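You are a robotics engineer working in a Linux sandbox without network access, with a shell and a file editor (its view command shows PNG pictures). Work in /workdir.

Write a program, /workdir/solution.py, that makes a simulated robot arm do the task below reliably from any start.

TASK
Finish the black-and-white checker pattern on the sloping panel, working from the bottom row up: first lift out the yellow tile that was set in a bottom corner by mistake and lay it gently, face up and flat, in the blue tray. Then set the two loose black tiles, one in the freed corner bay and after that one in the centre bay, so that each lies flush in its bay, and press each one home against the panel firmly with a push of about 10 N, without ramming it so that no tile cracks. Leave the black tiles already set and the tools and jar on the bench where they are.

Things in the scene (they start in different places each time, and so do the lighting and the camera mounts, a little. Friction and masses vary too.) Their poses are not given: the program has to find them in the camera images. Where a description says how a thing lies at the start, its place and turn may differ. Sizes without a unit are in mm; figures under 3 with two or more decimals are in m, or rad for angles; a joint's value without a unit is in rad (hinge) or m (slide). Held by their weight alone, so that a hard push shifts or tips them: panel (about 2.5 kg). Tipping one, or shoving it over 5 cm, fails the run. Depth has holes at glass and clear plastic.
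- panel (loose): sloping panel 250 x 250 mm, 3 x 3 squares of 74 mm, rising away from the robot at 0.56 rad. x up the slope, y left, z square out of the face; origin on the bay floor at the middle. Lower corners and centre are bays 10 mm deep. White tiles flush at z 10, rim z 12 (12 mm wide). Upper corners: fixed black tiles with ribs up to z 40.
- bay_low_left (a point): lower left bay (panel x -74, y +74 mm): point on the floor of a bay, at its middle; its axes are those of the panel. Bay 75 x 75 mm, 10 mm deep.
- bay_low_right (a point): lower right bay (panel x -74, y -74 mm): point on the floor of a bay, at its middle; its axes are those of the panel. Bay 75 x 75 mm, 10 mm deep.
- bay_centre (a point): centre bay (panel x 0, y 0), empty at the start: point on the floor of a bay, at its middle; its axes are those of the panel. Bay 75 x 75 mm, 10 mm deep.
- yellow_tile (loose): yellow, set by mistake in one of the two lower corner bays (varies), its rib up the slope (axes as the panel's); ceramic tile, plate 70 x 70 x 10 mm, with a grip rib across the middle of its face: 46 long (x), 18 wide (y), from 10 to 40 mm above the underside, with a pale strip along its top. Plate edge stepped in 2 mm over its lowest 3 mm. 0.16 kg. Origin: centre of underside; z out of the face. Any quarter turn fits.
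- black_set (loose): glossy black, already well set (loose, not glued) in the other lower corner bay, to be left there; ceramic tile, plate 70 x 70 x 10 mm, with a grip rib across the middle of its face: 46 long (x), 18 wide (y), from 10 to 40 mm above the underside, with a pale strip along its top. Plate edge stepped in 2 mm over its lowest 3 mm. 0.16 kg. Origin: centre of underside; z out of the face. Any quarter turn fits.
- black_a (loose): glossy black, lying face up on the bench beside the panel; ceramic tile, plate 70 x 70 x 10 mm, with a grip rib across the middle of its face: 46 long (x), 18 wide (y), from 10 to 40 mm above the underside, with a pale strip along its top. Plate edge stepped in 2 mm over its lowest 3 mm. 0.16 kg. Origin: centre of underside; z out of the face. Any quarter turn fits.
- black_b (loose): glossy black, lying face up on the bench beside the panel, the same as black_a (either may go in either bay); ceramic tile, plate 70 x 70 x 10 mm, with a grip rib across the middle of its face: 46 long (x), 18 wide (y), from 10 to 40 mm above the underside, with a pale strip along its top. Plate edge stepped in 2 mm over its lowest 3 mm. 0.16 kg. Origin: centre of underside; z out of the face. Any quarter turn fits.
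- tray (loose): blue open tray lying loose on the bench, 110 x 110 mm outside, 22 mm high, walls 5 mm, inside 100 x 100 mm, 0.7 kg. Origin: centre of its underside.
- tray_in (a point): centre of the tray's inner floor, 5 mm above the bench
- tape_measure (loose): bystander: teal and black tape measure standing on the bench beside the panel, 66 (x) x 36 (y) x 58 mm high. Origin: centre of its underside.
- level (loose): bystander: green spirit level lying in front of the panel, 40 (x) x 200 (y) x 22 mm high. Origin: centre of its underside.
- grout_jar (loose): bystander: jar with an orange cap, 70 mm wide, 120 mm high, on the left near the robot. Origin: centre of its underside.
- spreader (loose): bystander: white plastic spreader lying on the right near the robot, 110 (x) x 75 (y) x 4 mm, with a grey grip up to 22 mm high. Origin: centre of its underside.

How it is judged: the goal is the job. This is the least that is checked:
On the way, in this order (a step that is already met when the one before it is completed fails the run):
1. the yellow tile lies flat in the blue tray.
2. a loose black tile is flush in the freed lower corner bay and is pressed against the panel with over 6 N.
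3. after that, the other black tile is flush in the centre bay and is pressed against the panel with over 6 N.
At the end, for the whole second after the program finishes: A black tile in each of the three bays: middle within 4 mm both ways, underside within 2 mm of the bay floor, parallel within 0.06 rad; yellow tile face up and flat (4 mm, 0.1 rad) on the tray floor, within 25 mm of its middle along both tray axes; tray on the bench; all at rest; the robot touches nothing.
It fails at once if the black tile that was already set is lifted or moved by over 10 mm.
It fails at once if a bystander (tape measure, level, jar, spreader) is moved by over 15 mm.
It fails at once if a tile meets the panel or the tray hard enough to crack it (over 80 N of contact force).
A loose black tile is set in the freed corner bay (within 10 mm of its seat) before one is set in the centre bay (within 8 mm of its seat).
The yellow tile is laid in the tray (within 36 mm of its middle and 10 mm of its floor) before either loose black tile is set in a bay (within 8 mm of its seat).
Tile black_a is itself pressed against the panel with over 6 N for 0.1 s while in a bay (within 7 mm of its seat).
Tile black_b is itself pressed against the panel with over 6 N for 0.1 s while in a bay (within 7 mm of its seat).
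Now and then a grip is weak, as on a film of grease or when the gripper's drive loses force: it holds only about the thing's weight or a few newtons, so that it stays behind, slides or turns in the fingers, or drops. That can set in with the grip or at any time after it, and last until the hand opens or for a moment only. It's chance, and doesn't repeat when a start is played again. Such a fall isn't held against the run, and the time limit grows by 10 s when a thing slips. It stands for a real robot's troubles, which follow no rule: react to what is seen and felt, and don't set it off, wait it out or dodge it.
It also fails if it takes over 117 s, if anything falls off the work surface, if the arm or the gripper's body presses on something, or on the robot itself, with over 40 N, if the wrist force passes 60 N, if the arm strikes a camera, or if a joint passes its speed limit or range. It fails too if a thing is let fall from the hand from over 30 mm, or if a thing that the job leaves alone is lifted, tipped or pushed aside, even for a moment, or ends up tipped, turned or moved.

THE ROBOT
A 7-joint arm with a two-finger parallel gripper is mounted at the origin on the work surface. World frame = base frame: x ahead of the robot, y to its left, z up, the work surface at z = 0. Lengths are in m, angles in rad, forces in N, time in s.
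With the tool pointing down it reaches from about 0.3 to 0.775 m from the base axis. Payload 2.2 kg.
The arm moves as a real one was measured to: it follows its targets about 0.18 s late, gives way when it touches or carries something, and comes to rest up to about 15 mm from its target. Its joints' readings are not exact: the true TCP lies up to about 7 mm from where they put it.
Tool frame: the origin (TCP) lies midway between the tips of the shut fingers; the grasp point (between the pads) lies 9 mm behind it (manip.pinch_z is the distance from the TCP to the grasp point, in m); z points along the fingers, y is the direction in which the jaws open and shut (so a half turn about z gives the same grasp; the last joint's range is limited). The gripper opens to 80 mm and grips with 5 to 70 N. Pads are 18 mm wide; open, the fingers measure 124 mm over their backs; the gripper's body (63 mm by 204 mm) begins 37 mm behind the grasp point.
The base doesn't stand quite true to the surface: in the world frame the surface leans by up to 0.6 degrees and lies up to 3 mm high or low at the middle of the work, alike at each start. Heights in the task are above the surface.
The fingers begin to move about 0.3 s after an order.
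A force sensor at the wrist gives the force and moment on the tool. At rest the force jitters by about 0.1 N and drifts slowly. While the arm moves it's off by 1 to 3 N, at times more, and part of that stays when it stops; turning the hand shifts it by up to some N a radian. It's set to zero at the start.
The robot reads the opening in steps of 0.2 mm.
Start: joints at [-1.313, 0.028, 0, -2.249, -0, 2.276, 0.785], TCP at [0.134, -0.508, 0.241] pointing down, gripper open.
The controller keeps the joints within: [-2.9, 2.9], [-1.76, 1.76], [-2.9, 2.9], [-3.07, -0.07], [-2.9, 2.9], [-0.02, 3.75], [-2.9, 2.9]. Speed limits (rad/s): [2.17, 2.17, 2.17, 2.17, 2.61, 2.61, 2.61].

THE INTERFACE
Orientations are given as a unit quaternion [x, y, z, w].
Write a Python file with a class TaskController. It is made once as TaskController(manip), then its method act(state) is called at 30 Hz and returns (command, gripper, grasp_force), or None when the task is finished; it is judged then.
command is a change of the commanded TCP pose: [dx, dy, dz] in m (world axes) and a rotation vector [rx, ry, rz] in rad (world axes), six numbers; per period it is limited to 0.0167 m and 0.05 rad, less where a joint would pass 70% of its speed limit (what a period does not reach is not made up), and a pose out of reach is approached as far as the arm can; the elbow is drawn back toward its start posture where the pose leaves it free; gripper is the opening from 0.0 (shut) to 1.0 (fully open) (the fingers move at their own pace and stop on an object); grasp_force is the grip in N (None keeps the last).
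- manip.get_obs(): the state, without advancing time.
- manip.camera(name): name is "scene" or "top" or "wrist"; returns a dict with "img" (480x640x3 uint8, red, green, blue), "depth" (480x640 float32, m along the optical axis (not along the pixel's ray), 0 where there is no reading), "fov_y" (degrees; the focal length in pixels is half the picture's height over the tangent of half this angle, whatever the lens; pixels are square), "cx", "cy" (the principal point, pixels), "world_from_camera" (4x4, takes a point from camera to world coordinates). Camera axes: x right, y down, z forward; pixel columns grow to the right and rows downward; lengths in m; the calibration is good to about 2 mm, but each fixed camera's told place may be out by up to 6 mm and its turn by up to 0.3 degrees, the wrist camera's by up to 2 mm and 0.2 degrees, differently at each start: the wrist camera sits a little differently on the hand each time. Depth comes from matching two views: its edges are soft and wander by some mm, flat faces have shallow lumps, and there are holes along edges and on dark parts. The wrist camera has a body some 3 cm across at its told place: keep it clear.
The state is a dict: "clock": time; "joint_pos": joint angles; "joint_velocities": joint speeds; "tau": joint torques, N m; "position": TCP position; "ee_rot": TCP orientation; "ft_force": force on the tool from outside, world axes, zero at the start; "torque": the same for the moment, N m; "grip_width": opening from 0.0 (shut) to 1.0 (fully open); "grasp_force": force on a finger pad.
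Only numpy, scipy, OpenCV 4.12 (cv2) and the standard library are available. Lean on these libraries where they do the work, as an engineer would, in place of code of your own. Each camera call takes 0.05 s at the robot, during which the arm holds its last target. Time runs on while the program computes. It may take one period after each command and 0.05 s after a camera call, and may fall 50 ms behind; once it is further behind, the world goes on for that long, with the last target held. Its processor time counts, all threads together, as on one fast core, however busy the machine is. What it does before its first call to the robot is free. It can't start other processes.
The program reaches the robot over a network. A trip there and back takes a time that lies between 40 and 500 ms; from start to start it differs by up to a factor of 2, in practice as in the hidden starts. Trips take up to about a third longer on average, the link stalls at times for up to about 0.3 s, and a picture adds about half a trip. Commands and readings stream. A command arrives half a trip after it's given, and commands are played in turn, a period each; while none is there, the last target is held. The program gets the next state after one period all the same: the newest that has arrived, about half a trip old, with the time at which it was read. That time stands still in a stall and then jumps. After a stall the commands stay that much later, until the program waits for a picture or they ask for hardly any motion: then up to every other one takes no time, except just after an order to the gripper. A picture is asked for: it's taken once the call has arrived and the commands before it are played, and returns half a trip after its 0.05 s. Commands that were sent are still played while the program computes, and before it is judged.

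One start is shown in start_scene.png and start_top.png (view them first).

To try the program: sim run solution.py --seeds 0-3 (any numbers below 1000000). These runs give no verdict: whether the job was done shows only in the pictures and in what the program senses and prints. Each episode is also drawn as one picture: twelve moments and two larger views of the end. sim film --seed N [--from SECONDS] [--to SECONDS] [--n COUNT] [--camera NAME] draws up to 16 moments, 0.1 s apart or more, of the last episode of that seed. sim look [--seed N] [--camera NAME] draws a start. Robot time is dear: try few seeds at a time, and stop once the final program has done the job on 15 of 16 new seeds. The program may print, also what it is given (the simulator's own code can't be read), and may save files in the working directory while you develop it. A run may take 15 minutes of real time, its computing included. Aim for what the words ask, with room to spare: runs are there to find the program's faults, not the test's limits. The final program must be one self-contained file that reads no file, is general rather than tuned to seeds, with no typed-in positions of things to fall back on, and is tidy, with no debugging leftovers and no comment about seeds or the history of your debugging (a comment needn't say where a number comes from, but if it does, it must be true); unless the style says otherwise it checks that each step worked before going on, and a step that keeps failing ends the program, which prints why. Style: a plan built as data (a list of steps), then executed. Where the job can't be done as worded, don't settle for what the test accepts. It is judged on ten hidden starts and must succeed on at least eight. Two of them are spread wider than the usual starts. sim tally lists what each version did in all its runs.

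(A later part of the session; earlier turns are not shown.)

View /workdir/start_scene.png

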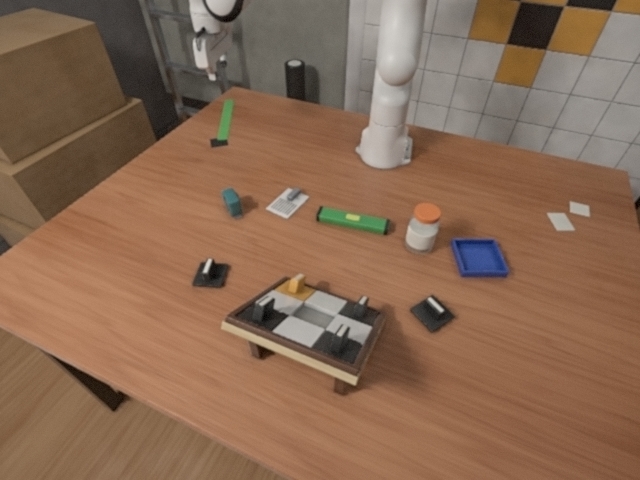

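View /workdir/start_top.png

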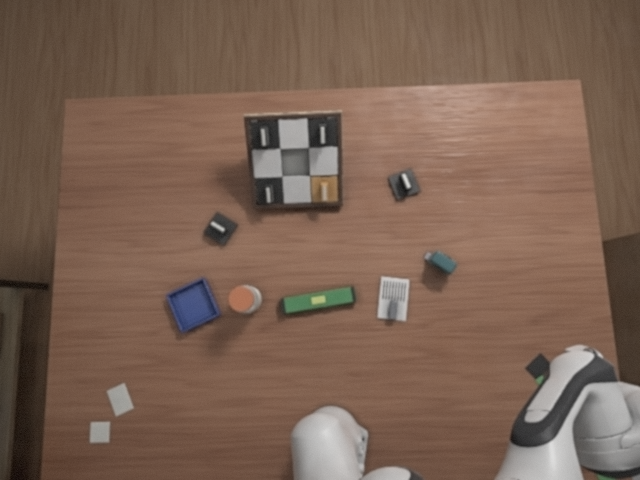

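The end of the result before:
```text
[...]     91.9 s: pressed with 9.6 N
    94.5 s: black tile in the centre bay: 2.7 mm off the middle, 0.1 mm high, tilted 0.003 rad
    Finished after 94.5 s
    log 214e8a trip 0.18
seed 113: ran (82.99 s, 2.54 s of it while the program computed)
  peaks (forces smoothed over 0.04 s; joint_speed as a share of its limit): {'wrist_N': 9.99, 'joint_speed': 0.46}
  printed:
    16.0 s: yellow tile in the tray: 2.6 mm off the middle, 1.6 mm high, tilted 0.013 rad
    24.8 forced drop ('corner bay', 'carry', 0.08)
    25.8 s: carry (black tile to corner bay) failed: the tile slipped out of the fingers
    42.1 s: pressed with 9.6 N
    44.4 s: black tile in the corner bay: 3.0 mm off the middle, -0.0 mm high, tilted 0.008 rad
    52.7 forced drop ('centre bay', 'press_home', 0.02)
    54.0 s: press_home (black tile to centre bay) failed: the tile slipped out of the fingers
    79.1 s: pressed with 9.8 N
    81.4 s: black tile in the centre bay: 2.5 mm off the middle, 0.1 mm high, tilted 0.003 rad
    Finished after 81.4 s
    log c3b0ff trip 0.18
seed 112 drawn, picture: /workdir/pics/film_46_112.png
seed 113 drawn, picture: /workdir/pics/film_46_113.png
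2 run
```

```bash
cd /workdir; grep -nE "DBG|seed|open\(.*['\"]|pickle|TODO" solution.py; awk 'length>120' solution.py; md5sum solution.py; sim run solution.py --seeds 2000-2003
```

View /workdir/pics/film_46_112.png

```text
0548c3dee79a40a6b82a3248d4ac7ca0  solution.py
seed 2000: ran (60.16 s, 2.02 s of it while the program computed)
  peaks (forces smoothed over 0.04 s; joint_speed as a share of its limit): {'wrist_N': 9.48, 'joint_speed': 0.37}
  printed:
    18.6 s: yellow tile in the tray: 1.8 mm off the middle, 0.8 mm high, tilted 0.008 rad
    36.6 s: pressed with 9.4 N
    39.2 s: black tile in the corner bay: 2.8 mm off the middle, -0.2 mm high, tilted 0.007 rad
    56.3 s: pressed with 10.3 N
    58.7 s: black tile in the centre bay: 2.9 mm off the middle, 0.1 mm high, tilted 0.007 rad
    Finished after 58.7 s
seed 2001: ran (61.18 s, 2.64 s of it while the program computed)
  peaks (forces smoothed over 0.04 s; joint_speed as a share of its limit): {'wrist_N': 9.92, 'joint_speed': 0.52}
  printed:
    18.4 s: yellow tile in the tray: 1.7 mm off the middle, 1.1 mm high, tilted 0.007 rad
    35.2 s: pressed with 9.9 N
    37.9 s: black tile in the corner bay: 3.1 mm off the middle, -0.2 mm high, tilted 0.009 rad
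    57.4 s: pressed with 10.1 N
    59.7 s: black tile in the centre bay: 2.9 mm off the middle, 0.1 mm high, tilted 0.005 rad
    Finished after 59.7 s
seed 2002: ran (69.84 s, 2.77 s of it while the program computed)
  peaks (forces smoothed over 0.04 s; joint_speed as a share of its limit): {'wrist_N': 14.58, 'joint_speed': 0.54}
  printed:
    18.8 s: yellow tile in the tray: 2.2 mm off the middle, 1.3 mm high, tilted 0.010 rad
    42.0 s: pressed with 9.2 N
    44.3 s: black tile in the corner bay: 3.0 mm off the middle, -0.2 mm high, tilted 0.002 rad
    65.9 s: pressed with 9.6 N
    68.3 s: black tile in the centre bay: 2.9 mm off the middle, 0.2 mm high, tilted 0.006 rad
    Finished after 68.3 s
seed 2003: ran (65.03 s, 2.28 s of it while the program computed)
  peaks (forces smoothed over 0.04 s; joint_speed as a share of its limit): {'wrist_N': 8.83, 'joint_speed': 0.42}
  printed:
    17.2 s: yellow tile in the tray: 1.6 mm off the middle, 1.2 mm high, tilted 0.004 rad
    37.9 s: pressed with 9.6 N
    40.3 s: black tile in the corner bay: 3.0 mm off the middle, -0.1 mm high, tilted 0.005 rad
    61.2 s: pressed with 9.6 N
    63.5 s: black tile in the centre bay: 2.9 mm off the middle, 0.1 mm high, tilted 0.004 rad
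    Finished after 63.5 s
seed 2000 drawn, picture: /workdir/pics/film_50_2000.png
seed 2001 drawn, picture: /workdir/pics/film_50_2001.png
seed 2002 drawn, picture: /workdir/pics/film_50_2002.png
seed 2003 drawn, picture: /workdir/pics/film_50_2003.png
4 run
```

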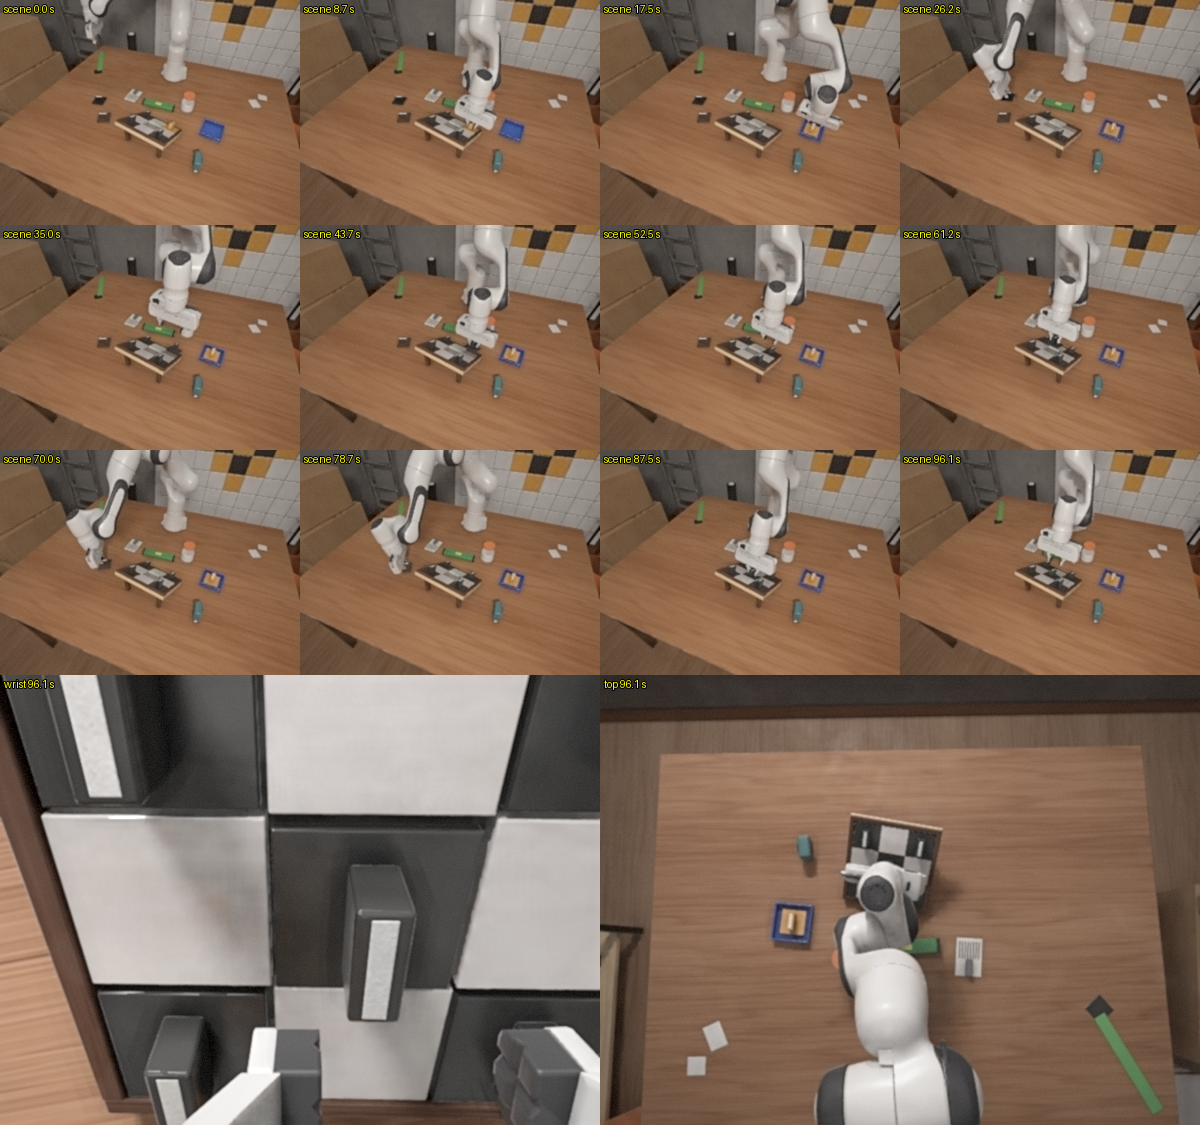

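```bash
cd /workdir; sim run solution.py --seeds 2004-2009
```

```text
seed 2004: ran (63.04 s, 1.83 s of it while the program computed)
  peaks (forces smoothed over 0.04 s; joint_speed as a share of its limit): {'wrist_N': 9.75, 'joint_speed': 0.55}
  printed:
    17.3 s: yellow tile in the tray: 2.2 mm off the middle, 1.2 mm high, tilted 0.007 rad
    36.3 s: pressed with 9.5 N
    38.7 s: black tile in the corner bay: 3.2 mm off the middle, -0.1 mm high, tilted 0.008 rad
    59.1 s: pressed with 9.3 N
    61.5 s: black tile in the centre bay: 2.7 mm off the middle, 0.1 mm high, tilted 0.005 rad
    Finished after 61.5 s
seed 2005: ran (61.21 s, 2.56 s of it while the program computed)
  peaks (forces smoothed over 0.04 s; joint_speed as a share of its limit): {'wrist_N': 9.29, 'joint_speed': 0.46}
  printed:
    17.7 s: yellow tile in the tray: 1.2 mm off the middle, 0.6 mm high, tilted 0.013 rad
    39.5 s: pressed with 9.5 N
    41.8 s: black tile in the corner bay: 3.0 mm off the middle, -0.1 mm high, tilted 0.005 rad
    57.4 s: pressed with 9.6 N
    59.8 s: black tile in the centre bay: 2.8 mm off the middle, 0.0 mm high, tilted 0.004 rad
    Finished after 59.8 s
seed 2006: ran (67.39 s, 1.85 s of it while the program computed)
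  peaks (forces smoothed over 0.04 s; joint_speed as a share of its limit): {'wrist_N': 8.15, 'joint_speed': 0.44}
  printed:
    18.9 s: yellow tile in the tray: 1.9 mm off the middle, 1.6 mm high, tilted 0.005 rad
    41.2 s: pressed with 9.4 N
    43.7 s: black tile in the corner bay: 2.7 mm off the middle, 0.1 mm high, tilted 0.010 rad
    63.4 s: pressed with 9.6 N
    65.9 s: black tile in the centre bay: 2.7 mm off the middle, 0.0 mm high, tilted 0.007 rad
    Finished after 65.9 s
seed 2007: ran (56.38 s, 2.27 s of it while the program computed)
  peaks (forces smoothed over 0.04 s; joint_speed as a share of its limit): {'wrist_N': 10.36, 'joint_speed': 0.5}
  printed:
    17.6 s: yellow tile in the tray: 1.7 mm off the middle, 1.2 mm high, tilted 0.014 rad
    33.2 s: pressed with 11.1 N
    35.7 s: black tile in the corner bay: 2.8 mm off the middle, 0.1 mm high, tilted 0.006 rad
    52.5 s: pressed with 10.5 N
    54.9 s: black tile in the centre bay: 2.8 mm off the middle, 0.1 mm high, tilted 0.005 rad
    Finished after 54.9 s
seed 2008: ran (65.72 s, 1.89 s of it while the program computed)
  peaks (forces smoothed over 0.04 s; joint_speed as a share of its limit): {'wrist_N': 11.07, 'joint_speed': 0.53}
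  printed:
    19.5 s: yellow tile in the tray: 2.1 mm off the middle, 1.0 mm high, tilted 0.009 rad
    40.5 s: pressed with 9.7 N
    42.7 s: black tile in the corner bay: 3.1 mm off the middle, -0.2 mm high, tilted 0.004 rad
    61.8 s: pressed with 9.6 N
    64.3 s: black tile in the centre bay: 2.6 mm off the middle, 0.1 mm high, tilted 0.002 rad
    Finished after 64.3 s
seed 2009: ran (61.08 s, 1.52 s of it while the program computed)
  peaks (forces smoothed over 0.04 s; joint_speed as a share of its limit): {'wrist_N': 11.61, 'joint_speed': 0.54}
  printed:
    18.3 s: yellow tile in the tray: 2.0 mm off the middle, 1.0 mm high, tilted 0.009 rad
    37.7 s: pressed with 9.5 N
    40.1 s: black tile in the corner bay: 3.0 mm off the middle, -0.1 mm high, tilted 0.005 rad
    57.1 s: pressed with 9.2 N
    59.6 s: black tile in the centre bay: 2.9 mm off the middle, 0.1 mm high, tilted 0.005 rad
    Finished after 59.6 s
seed 2004 drawn, picture: /workdir/pics/film_56_2004.png
seed 2005 drawn, picture: /workdir/pics/film_56_2005.png
seed 2006 drawn, picture: /workdir/pics/film_56_2006.png
seed 2007 drawn, picture: /workdir/pics/film_56_2007.png
seed 2008 drawn, picture: /workdir/pics/film_56_2008.png
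seed 2009 drawn, picture: /workdir/pics/film_56_2009.png
6 run
```

```bash
cd /workdir; sim run solution.py --seeds 2010-2015; sim tally; md5sum solution.py
```

```text
seed 2010: ran (65.7 s, 2.28 s of it while the program computed)
  peaks (forces smoothed over 0.04 s; joint_speed as a share of its limit): {'wrist_N': 11.29, 'joint_speed': 0.54}
  printed:
    18.8 s: yellow tile in the tray: 2.3 mm off the middle, 1.8 mm high, tilted 0.005 rad
    40.4 s: pressed with 9.5 N
    43.0 s: black tile in the corner bay: 2.8 mm off the middle, -0.1 mm high, tilted 0.005 rad
    61.8 s: pressed with 9.2 N
    64.2 s: black tile in the centre bay: 2.6 mm off the middle, 0.0 mm high, tilted 0.004 rad
    Finished after 64.2 s
seed 2011: ran (65.88 s, 2.38 s of it while the program computed)
  peaks (forces smoothed over 0.04 s; joint_speed as a share of its limit): {'wrist_N': 9.6, 'joint_speed': 0.44}
  printed:
    17.8 s: yellow tile in the tray: 1.8 mm off the middle, 1.7 mm high, tilted 0.006 rad
    39.4 s: pressed with 9.6 N
    41.8 s: black tile in the corner bay: 2.6 mm off the middle, 0.2 mm high, tilted 0.007 rad
    62.1 s: pressed with 9.5 N
    64.4 s: black tile in the centre bay: 2.8 mm off the middle, 0.1 mm high, tilted 0.006 rad
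    Finished after 64.4 s
seed 2012: ran (66.48 s, 2.61 s of it while the program computed)
  peaks (forces smoothed over 0.04 s; joint_speed as a share of its limit): {'wrist_N': 8.59, 'joint_speed': 0.55}
  printed:
    17.6 s: yellow tile in the tray: 3.3 mm off the middle, 1.6 mm high, tilted 0.005 rad
    30.9 s: the tile caught on the edge of the corner bay
    40.3 s: pressed with 9.4 N
    42.6 s: black tile in the corner bay: 2.6 mm off the middle, -0.1 mm high, tilted 0.005 rad
    62.7 s: pressed with 9.5 N
    65.0 s: black tile in the centre bay: 2.8 mm off the middle, -0.0 mm high, tilted 0.007 rad
    Finished after 65.0 s
seed 2013: ran (59.63 s, 2.62 s of it while the program computed)
  peaks (forces smoothed over 0.04 s; joint_speed as a share of its limit): {'wrist_N': 9.17, 'joint_speed': 0.54}
  printed:
    17.5 s: yellow tile in the tray: 4.2 mm off the middle, 1.1 mm high, tilted 0.003 rad
    37.9 s: pressed with 9.5 N
    40.2 s: black tile in the corner bay: 2.8 mm off the middle, -0.0 mm high, tilted 0.004 rad
    55.9 s: pressed with 9.3 N
    58.2 s: black tile in the centre bay: 2.7 mm off the middle, -0.0 mm high, tilted 0.007 rad
    Finished after 58.2 s
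seed 2014: ran (58.18 s, 2.22 s of it while the program computed)
  peaks (forces smoothed over 0.04 s; joint_speed as a share of its limit): {'wrist_N': 8.14, 'joint_speed': 0.54}
  printed:
    17.2 s: yellow tile in the tray: 2.7 mm off the middle, 1.6 mm high, tilted 0.006 rad
    36.3 s: pressed with 9.4 N
    38.7 s: black tile in the corner bay: 2.8 mm off the middle, -0.1 mm high, tilted 0.006 rad
    54.4 s: pressed with 9.4 N
    56.7 s: black tile in the centre bay: 2.9 mm off the middle, -0.0 mm high, tilted 0.006 rad
    Finished after 56.7 s
seed 2015: ran (60.05 s, 1.44 s of it while the program computed)
  peaks (forces smoothed over 0.04 s; joint_speed as a share of its limit): {'wrist_N': 8.28, 'joint_speed': 0.46}
  printed:
    16.8 s: yellow tile in the tray: 2.3 mm off the middle, 1.3 mm high, tilted 0.009 rad
    38.3 s: pressed with 9.6 N
    40.7 s: black tile in the corner bay: 2.9 mm off the middle, -0.1 mm high, tilted 0.005 rad
    56.2 s: pressed with 9.4 N
    58.6 s: black tile in the centre bay: 2.8 mm off the middle, 0.0 mm high, tilted 0.005 rad
    Finished after 58.6 s
seed 2010 drawn, picture: /workdir/pics/film_62_2010.png
seed 2011 drawn, picture: /workdir/pics/film_62_2011.png
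seed 2012 drawn, picture: /workdir/pics/film_62_2012.png
seed 2013 drawn, picture: /workdir/pics/film_62_2013.png
seed 2014 drawn, picture: /workdir/pics/film_62_2014.png
seed 2015 drawn, picture: /workdir/pics/film_62_2015.png
6 run
versions 1-2: 13 runs
version 3, dbg.py: 1 runs, on seeds 2; peak wrist force 8 N, highest fall 0 mm, largest shift of a thing to be left alone 0 mm
version 4, dbg.py: 2 runs, on seeds 0,3; peak wrist force 10 N, highest fall 0 mm, largest shift of a thing to be left alone 0 mm
version 5, dbg.py: 2 runs, on seeds 0,3; peak wrist force 15 N, highest fall 0 mm, largest shift of a thing to be left alone 1 mm
version 6, dbg.py: 4 runs, on seeds 1,4-5,10; peak wrist force 15 N, highest fall 0 mm, largest shift of a thing to be left alone 0 mm
version 7, dbg.py: 6 runs, on seeds 1,10,12-15; peak wrist force 18 N, highest fall 47 mm, largest shift of a thing to be left alone 0 mm
version 8, dbg.py: 4 runs, on seeds 100-103; peak wrist force 16 N, highest fall 0 mm, largest shift of a thing to be left alone 0 mm
version 9, dbg.py: 4 runs, on seeds 103-106; peak wrist force 18 N, highest fall 0 mm, largest shift of a thing to be left alone 0 mm
version 10, dbg.py: 4 runs, on seeds 103,106-108; peak wrist force 11 N, highest fall 0 mm, largest shift of a thing to be left alone 0 mm
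version 11, drop.py: 2 runs, on seeds 109-110; peak wrist force 10 N, highest fall 77 mm, largest shift of a thing to be left alone 0 mm
version 12, drop.py: 2 runs, on seeds 110-111; peak wrist force 9 N, highest fall 25 mm, largest shift of a thing to be left alone 0 mm
version 13, drop.py: 2 runs, on seeds 112-113; peak wrist force 13 N, highest fall 43 mm, largest shift of a thing to be left alone 0 mm
version 14, solution.py as it stands: 16 runs, on seeds 2000-2015; peak wrist force 15 N, highest fall 0 mm, largest shift of a thing to be left alone 0 mm
0548c3dee79a40a6b82a3248d4ac7ca0  solution.py
```

```bash
cd /workdir; python - <<'E'
import cv2,glob,numpy as np
ims=[]
for s in range(2000,2016):
    im=cv2.imread(glob.glob(f'pics/film_*_{s}.png')[0])[675:];im=cv2.resize(im,(660,248),interpolation=cv2.INTER_AREA);cv2.putText(im,str(s),(335,240),0,.6,(0,255,255),2);ims.append(im)
ims+= [ims[0]*0]*2
cv2.imwrite('m.png',np.vstack([np.hstack(ims[k:k+3]) for k in range(0,18,3)]))
E
```

View /workdir/m.png

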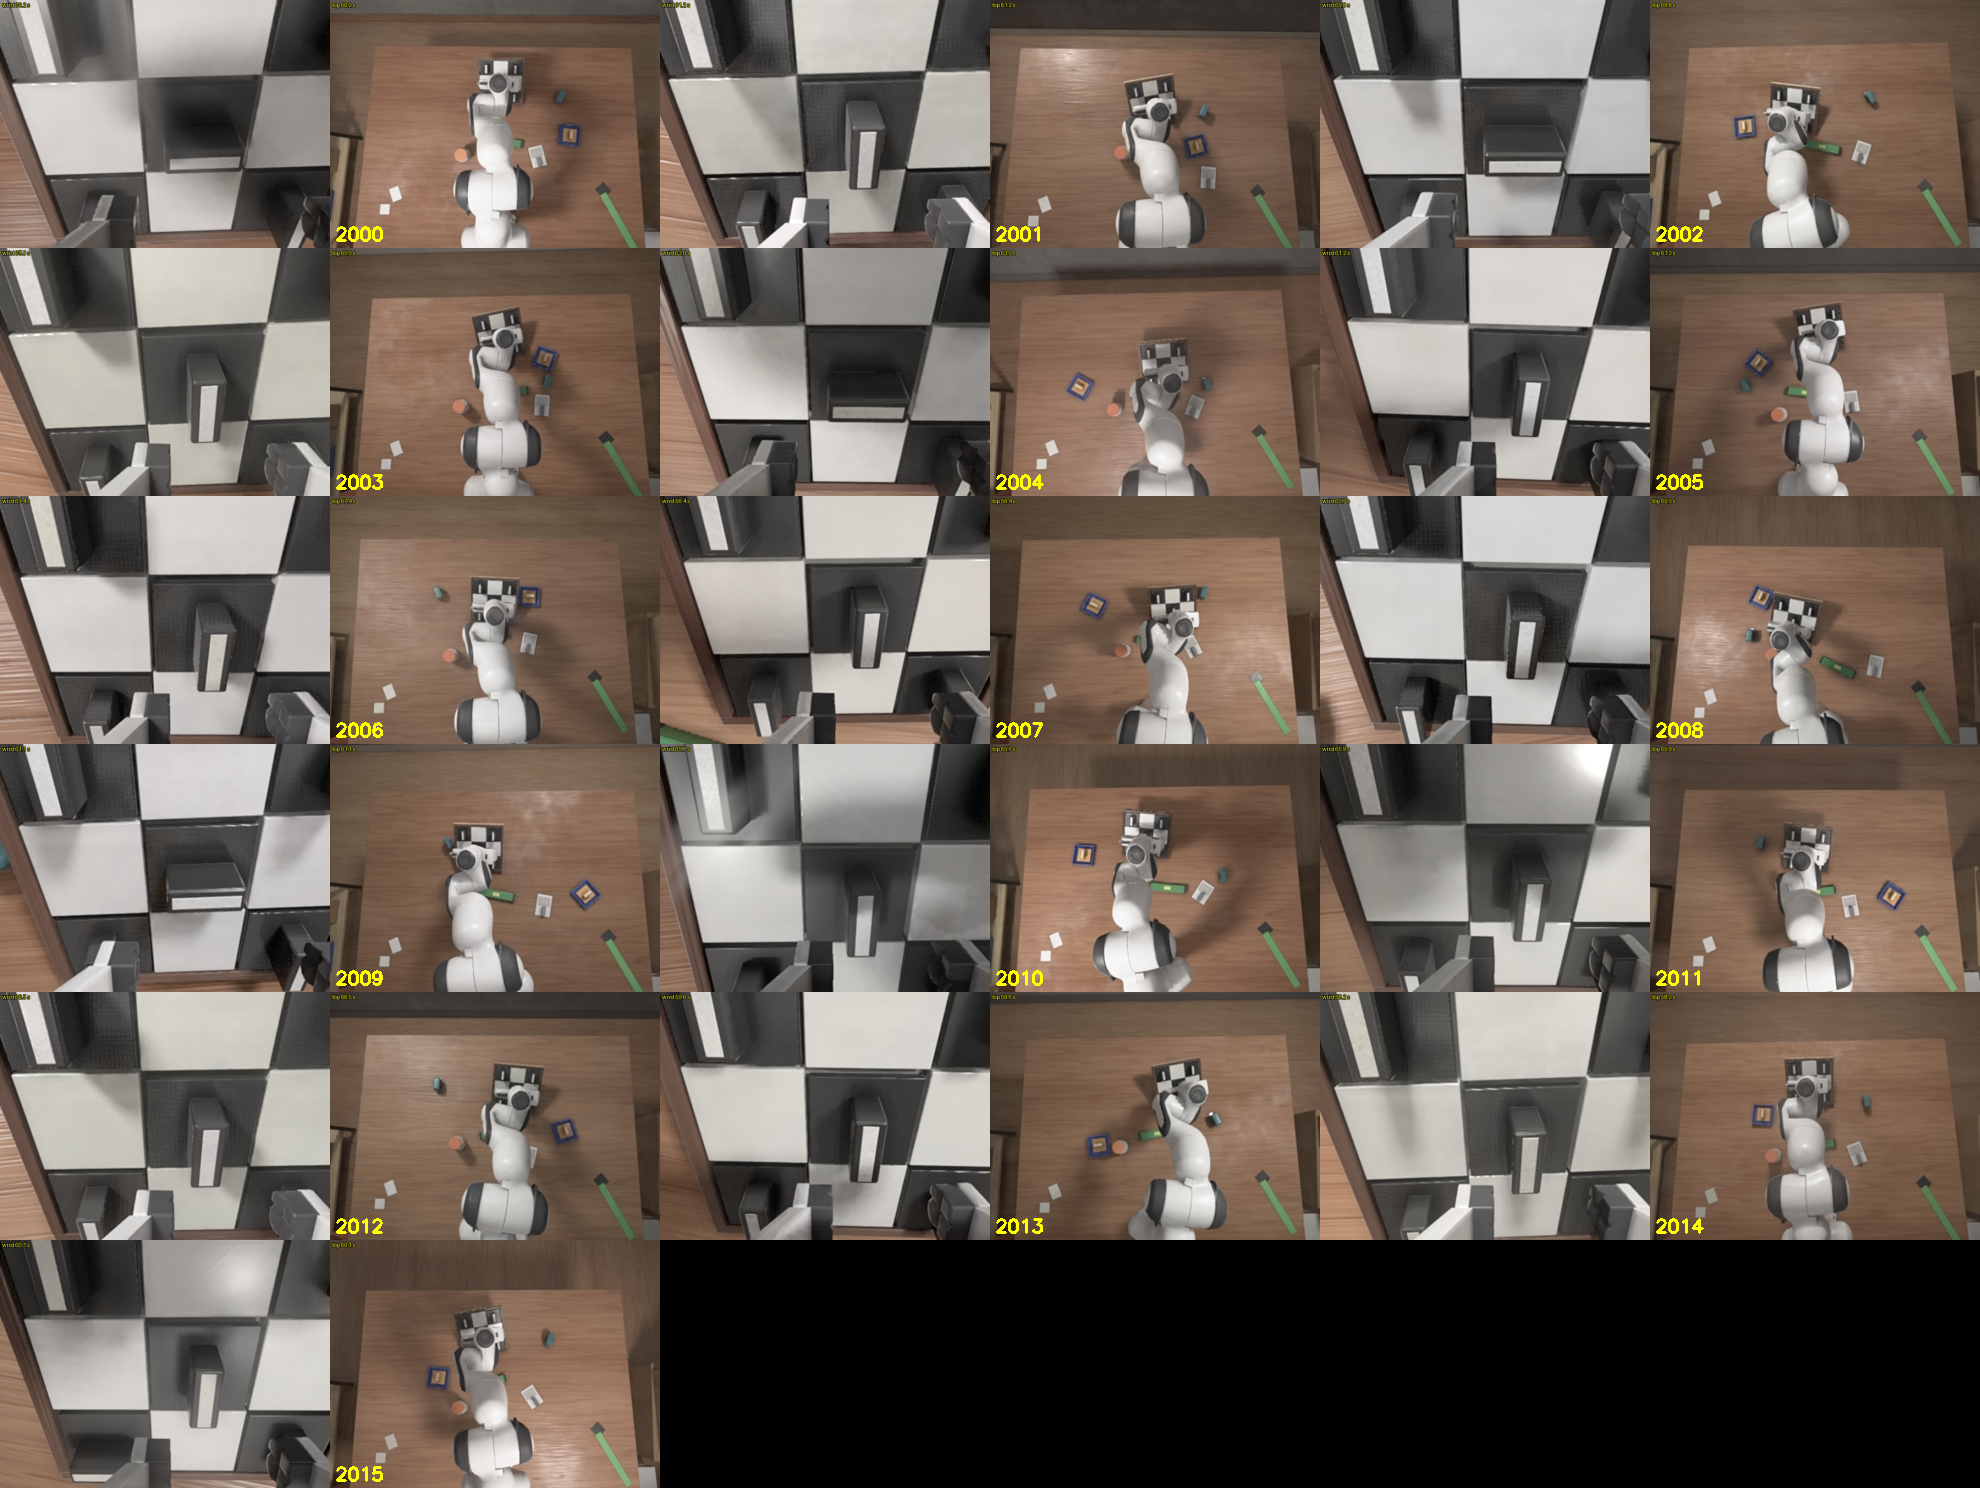

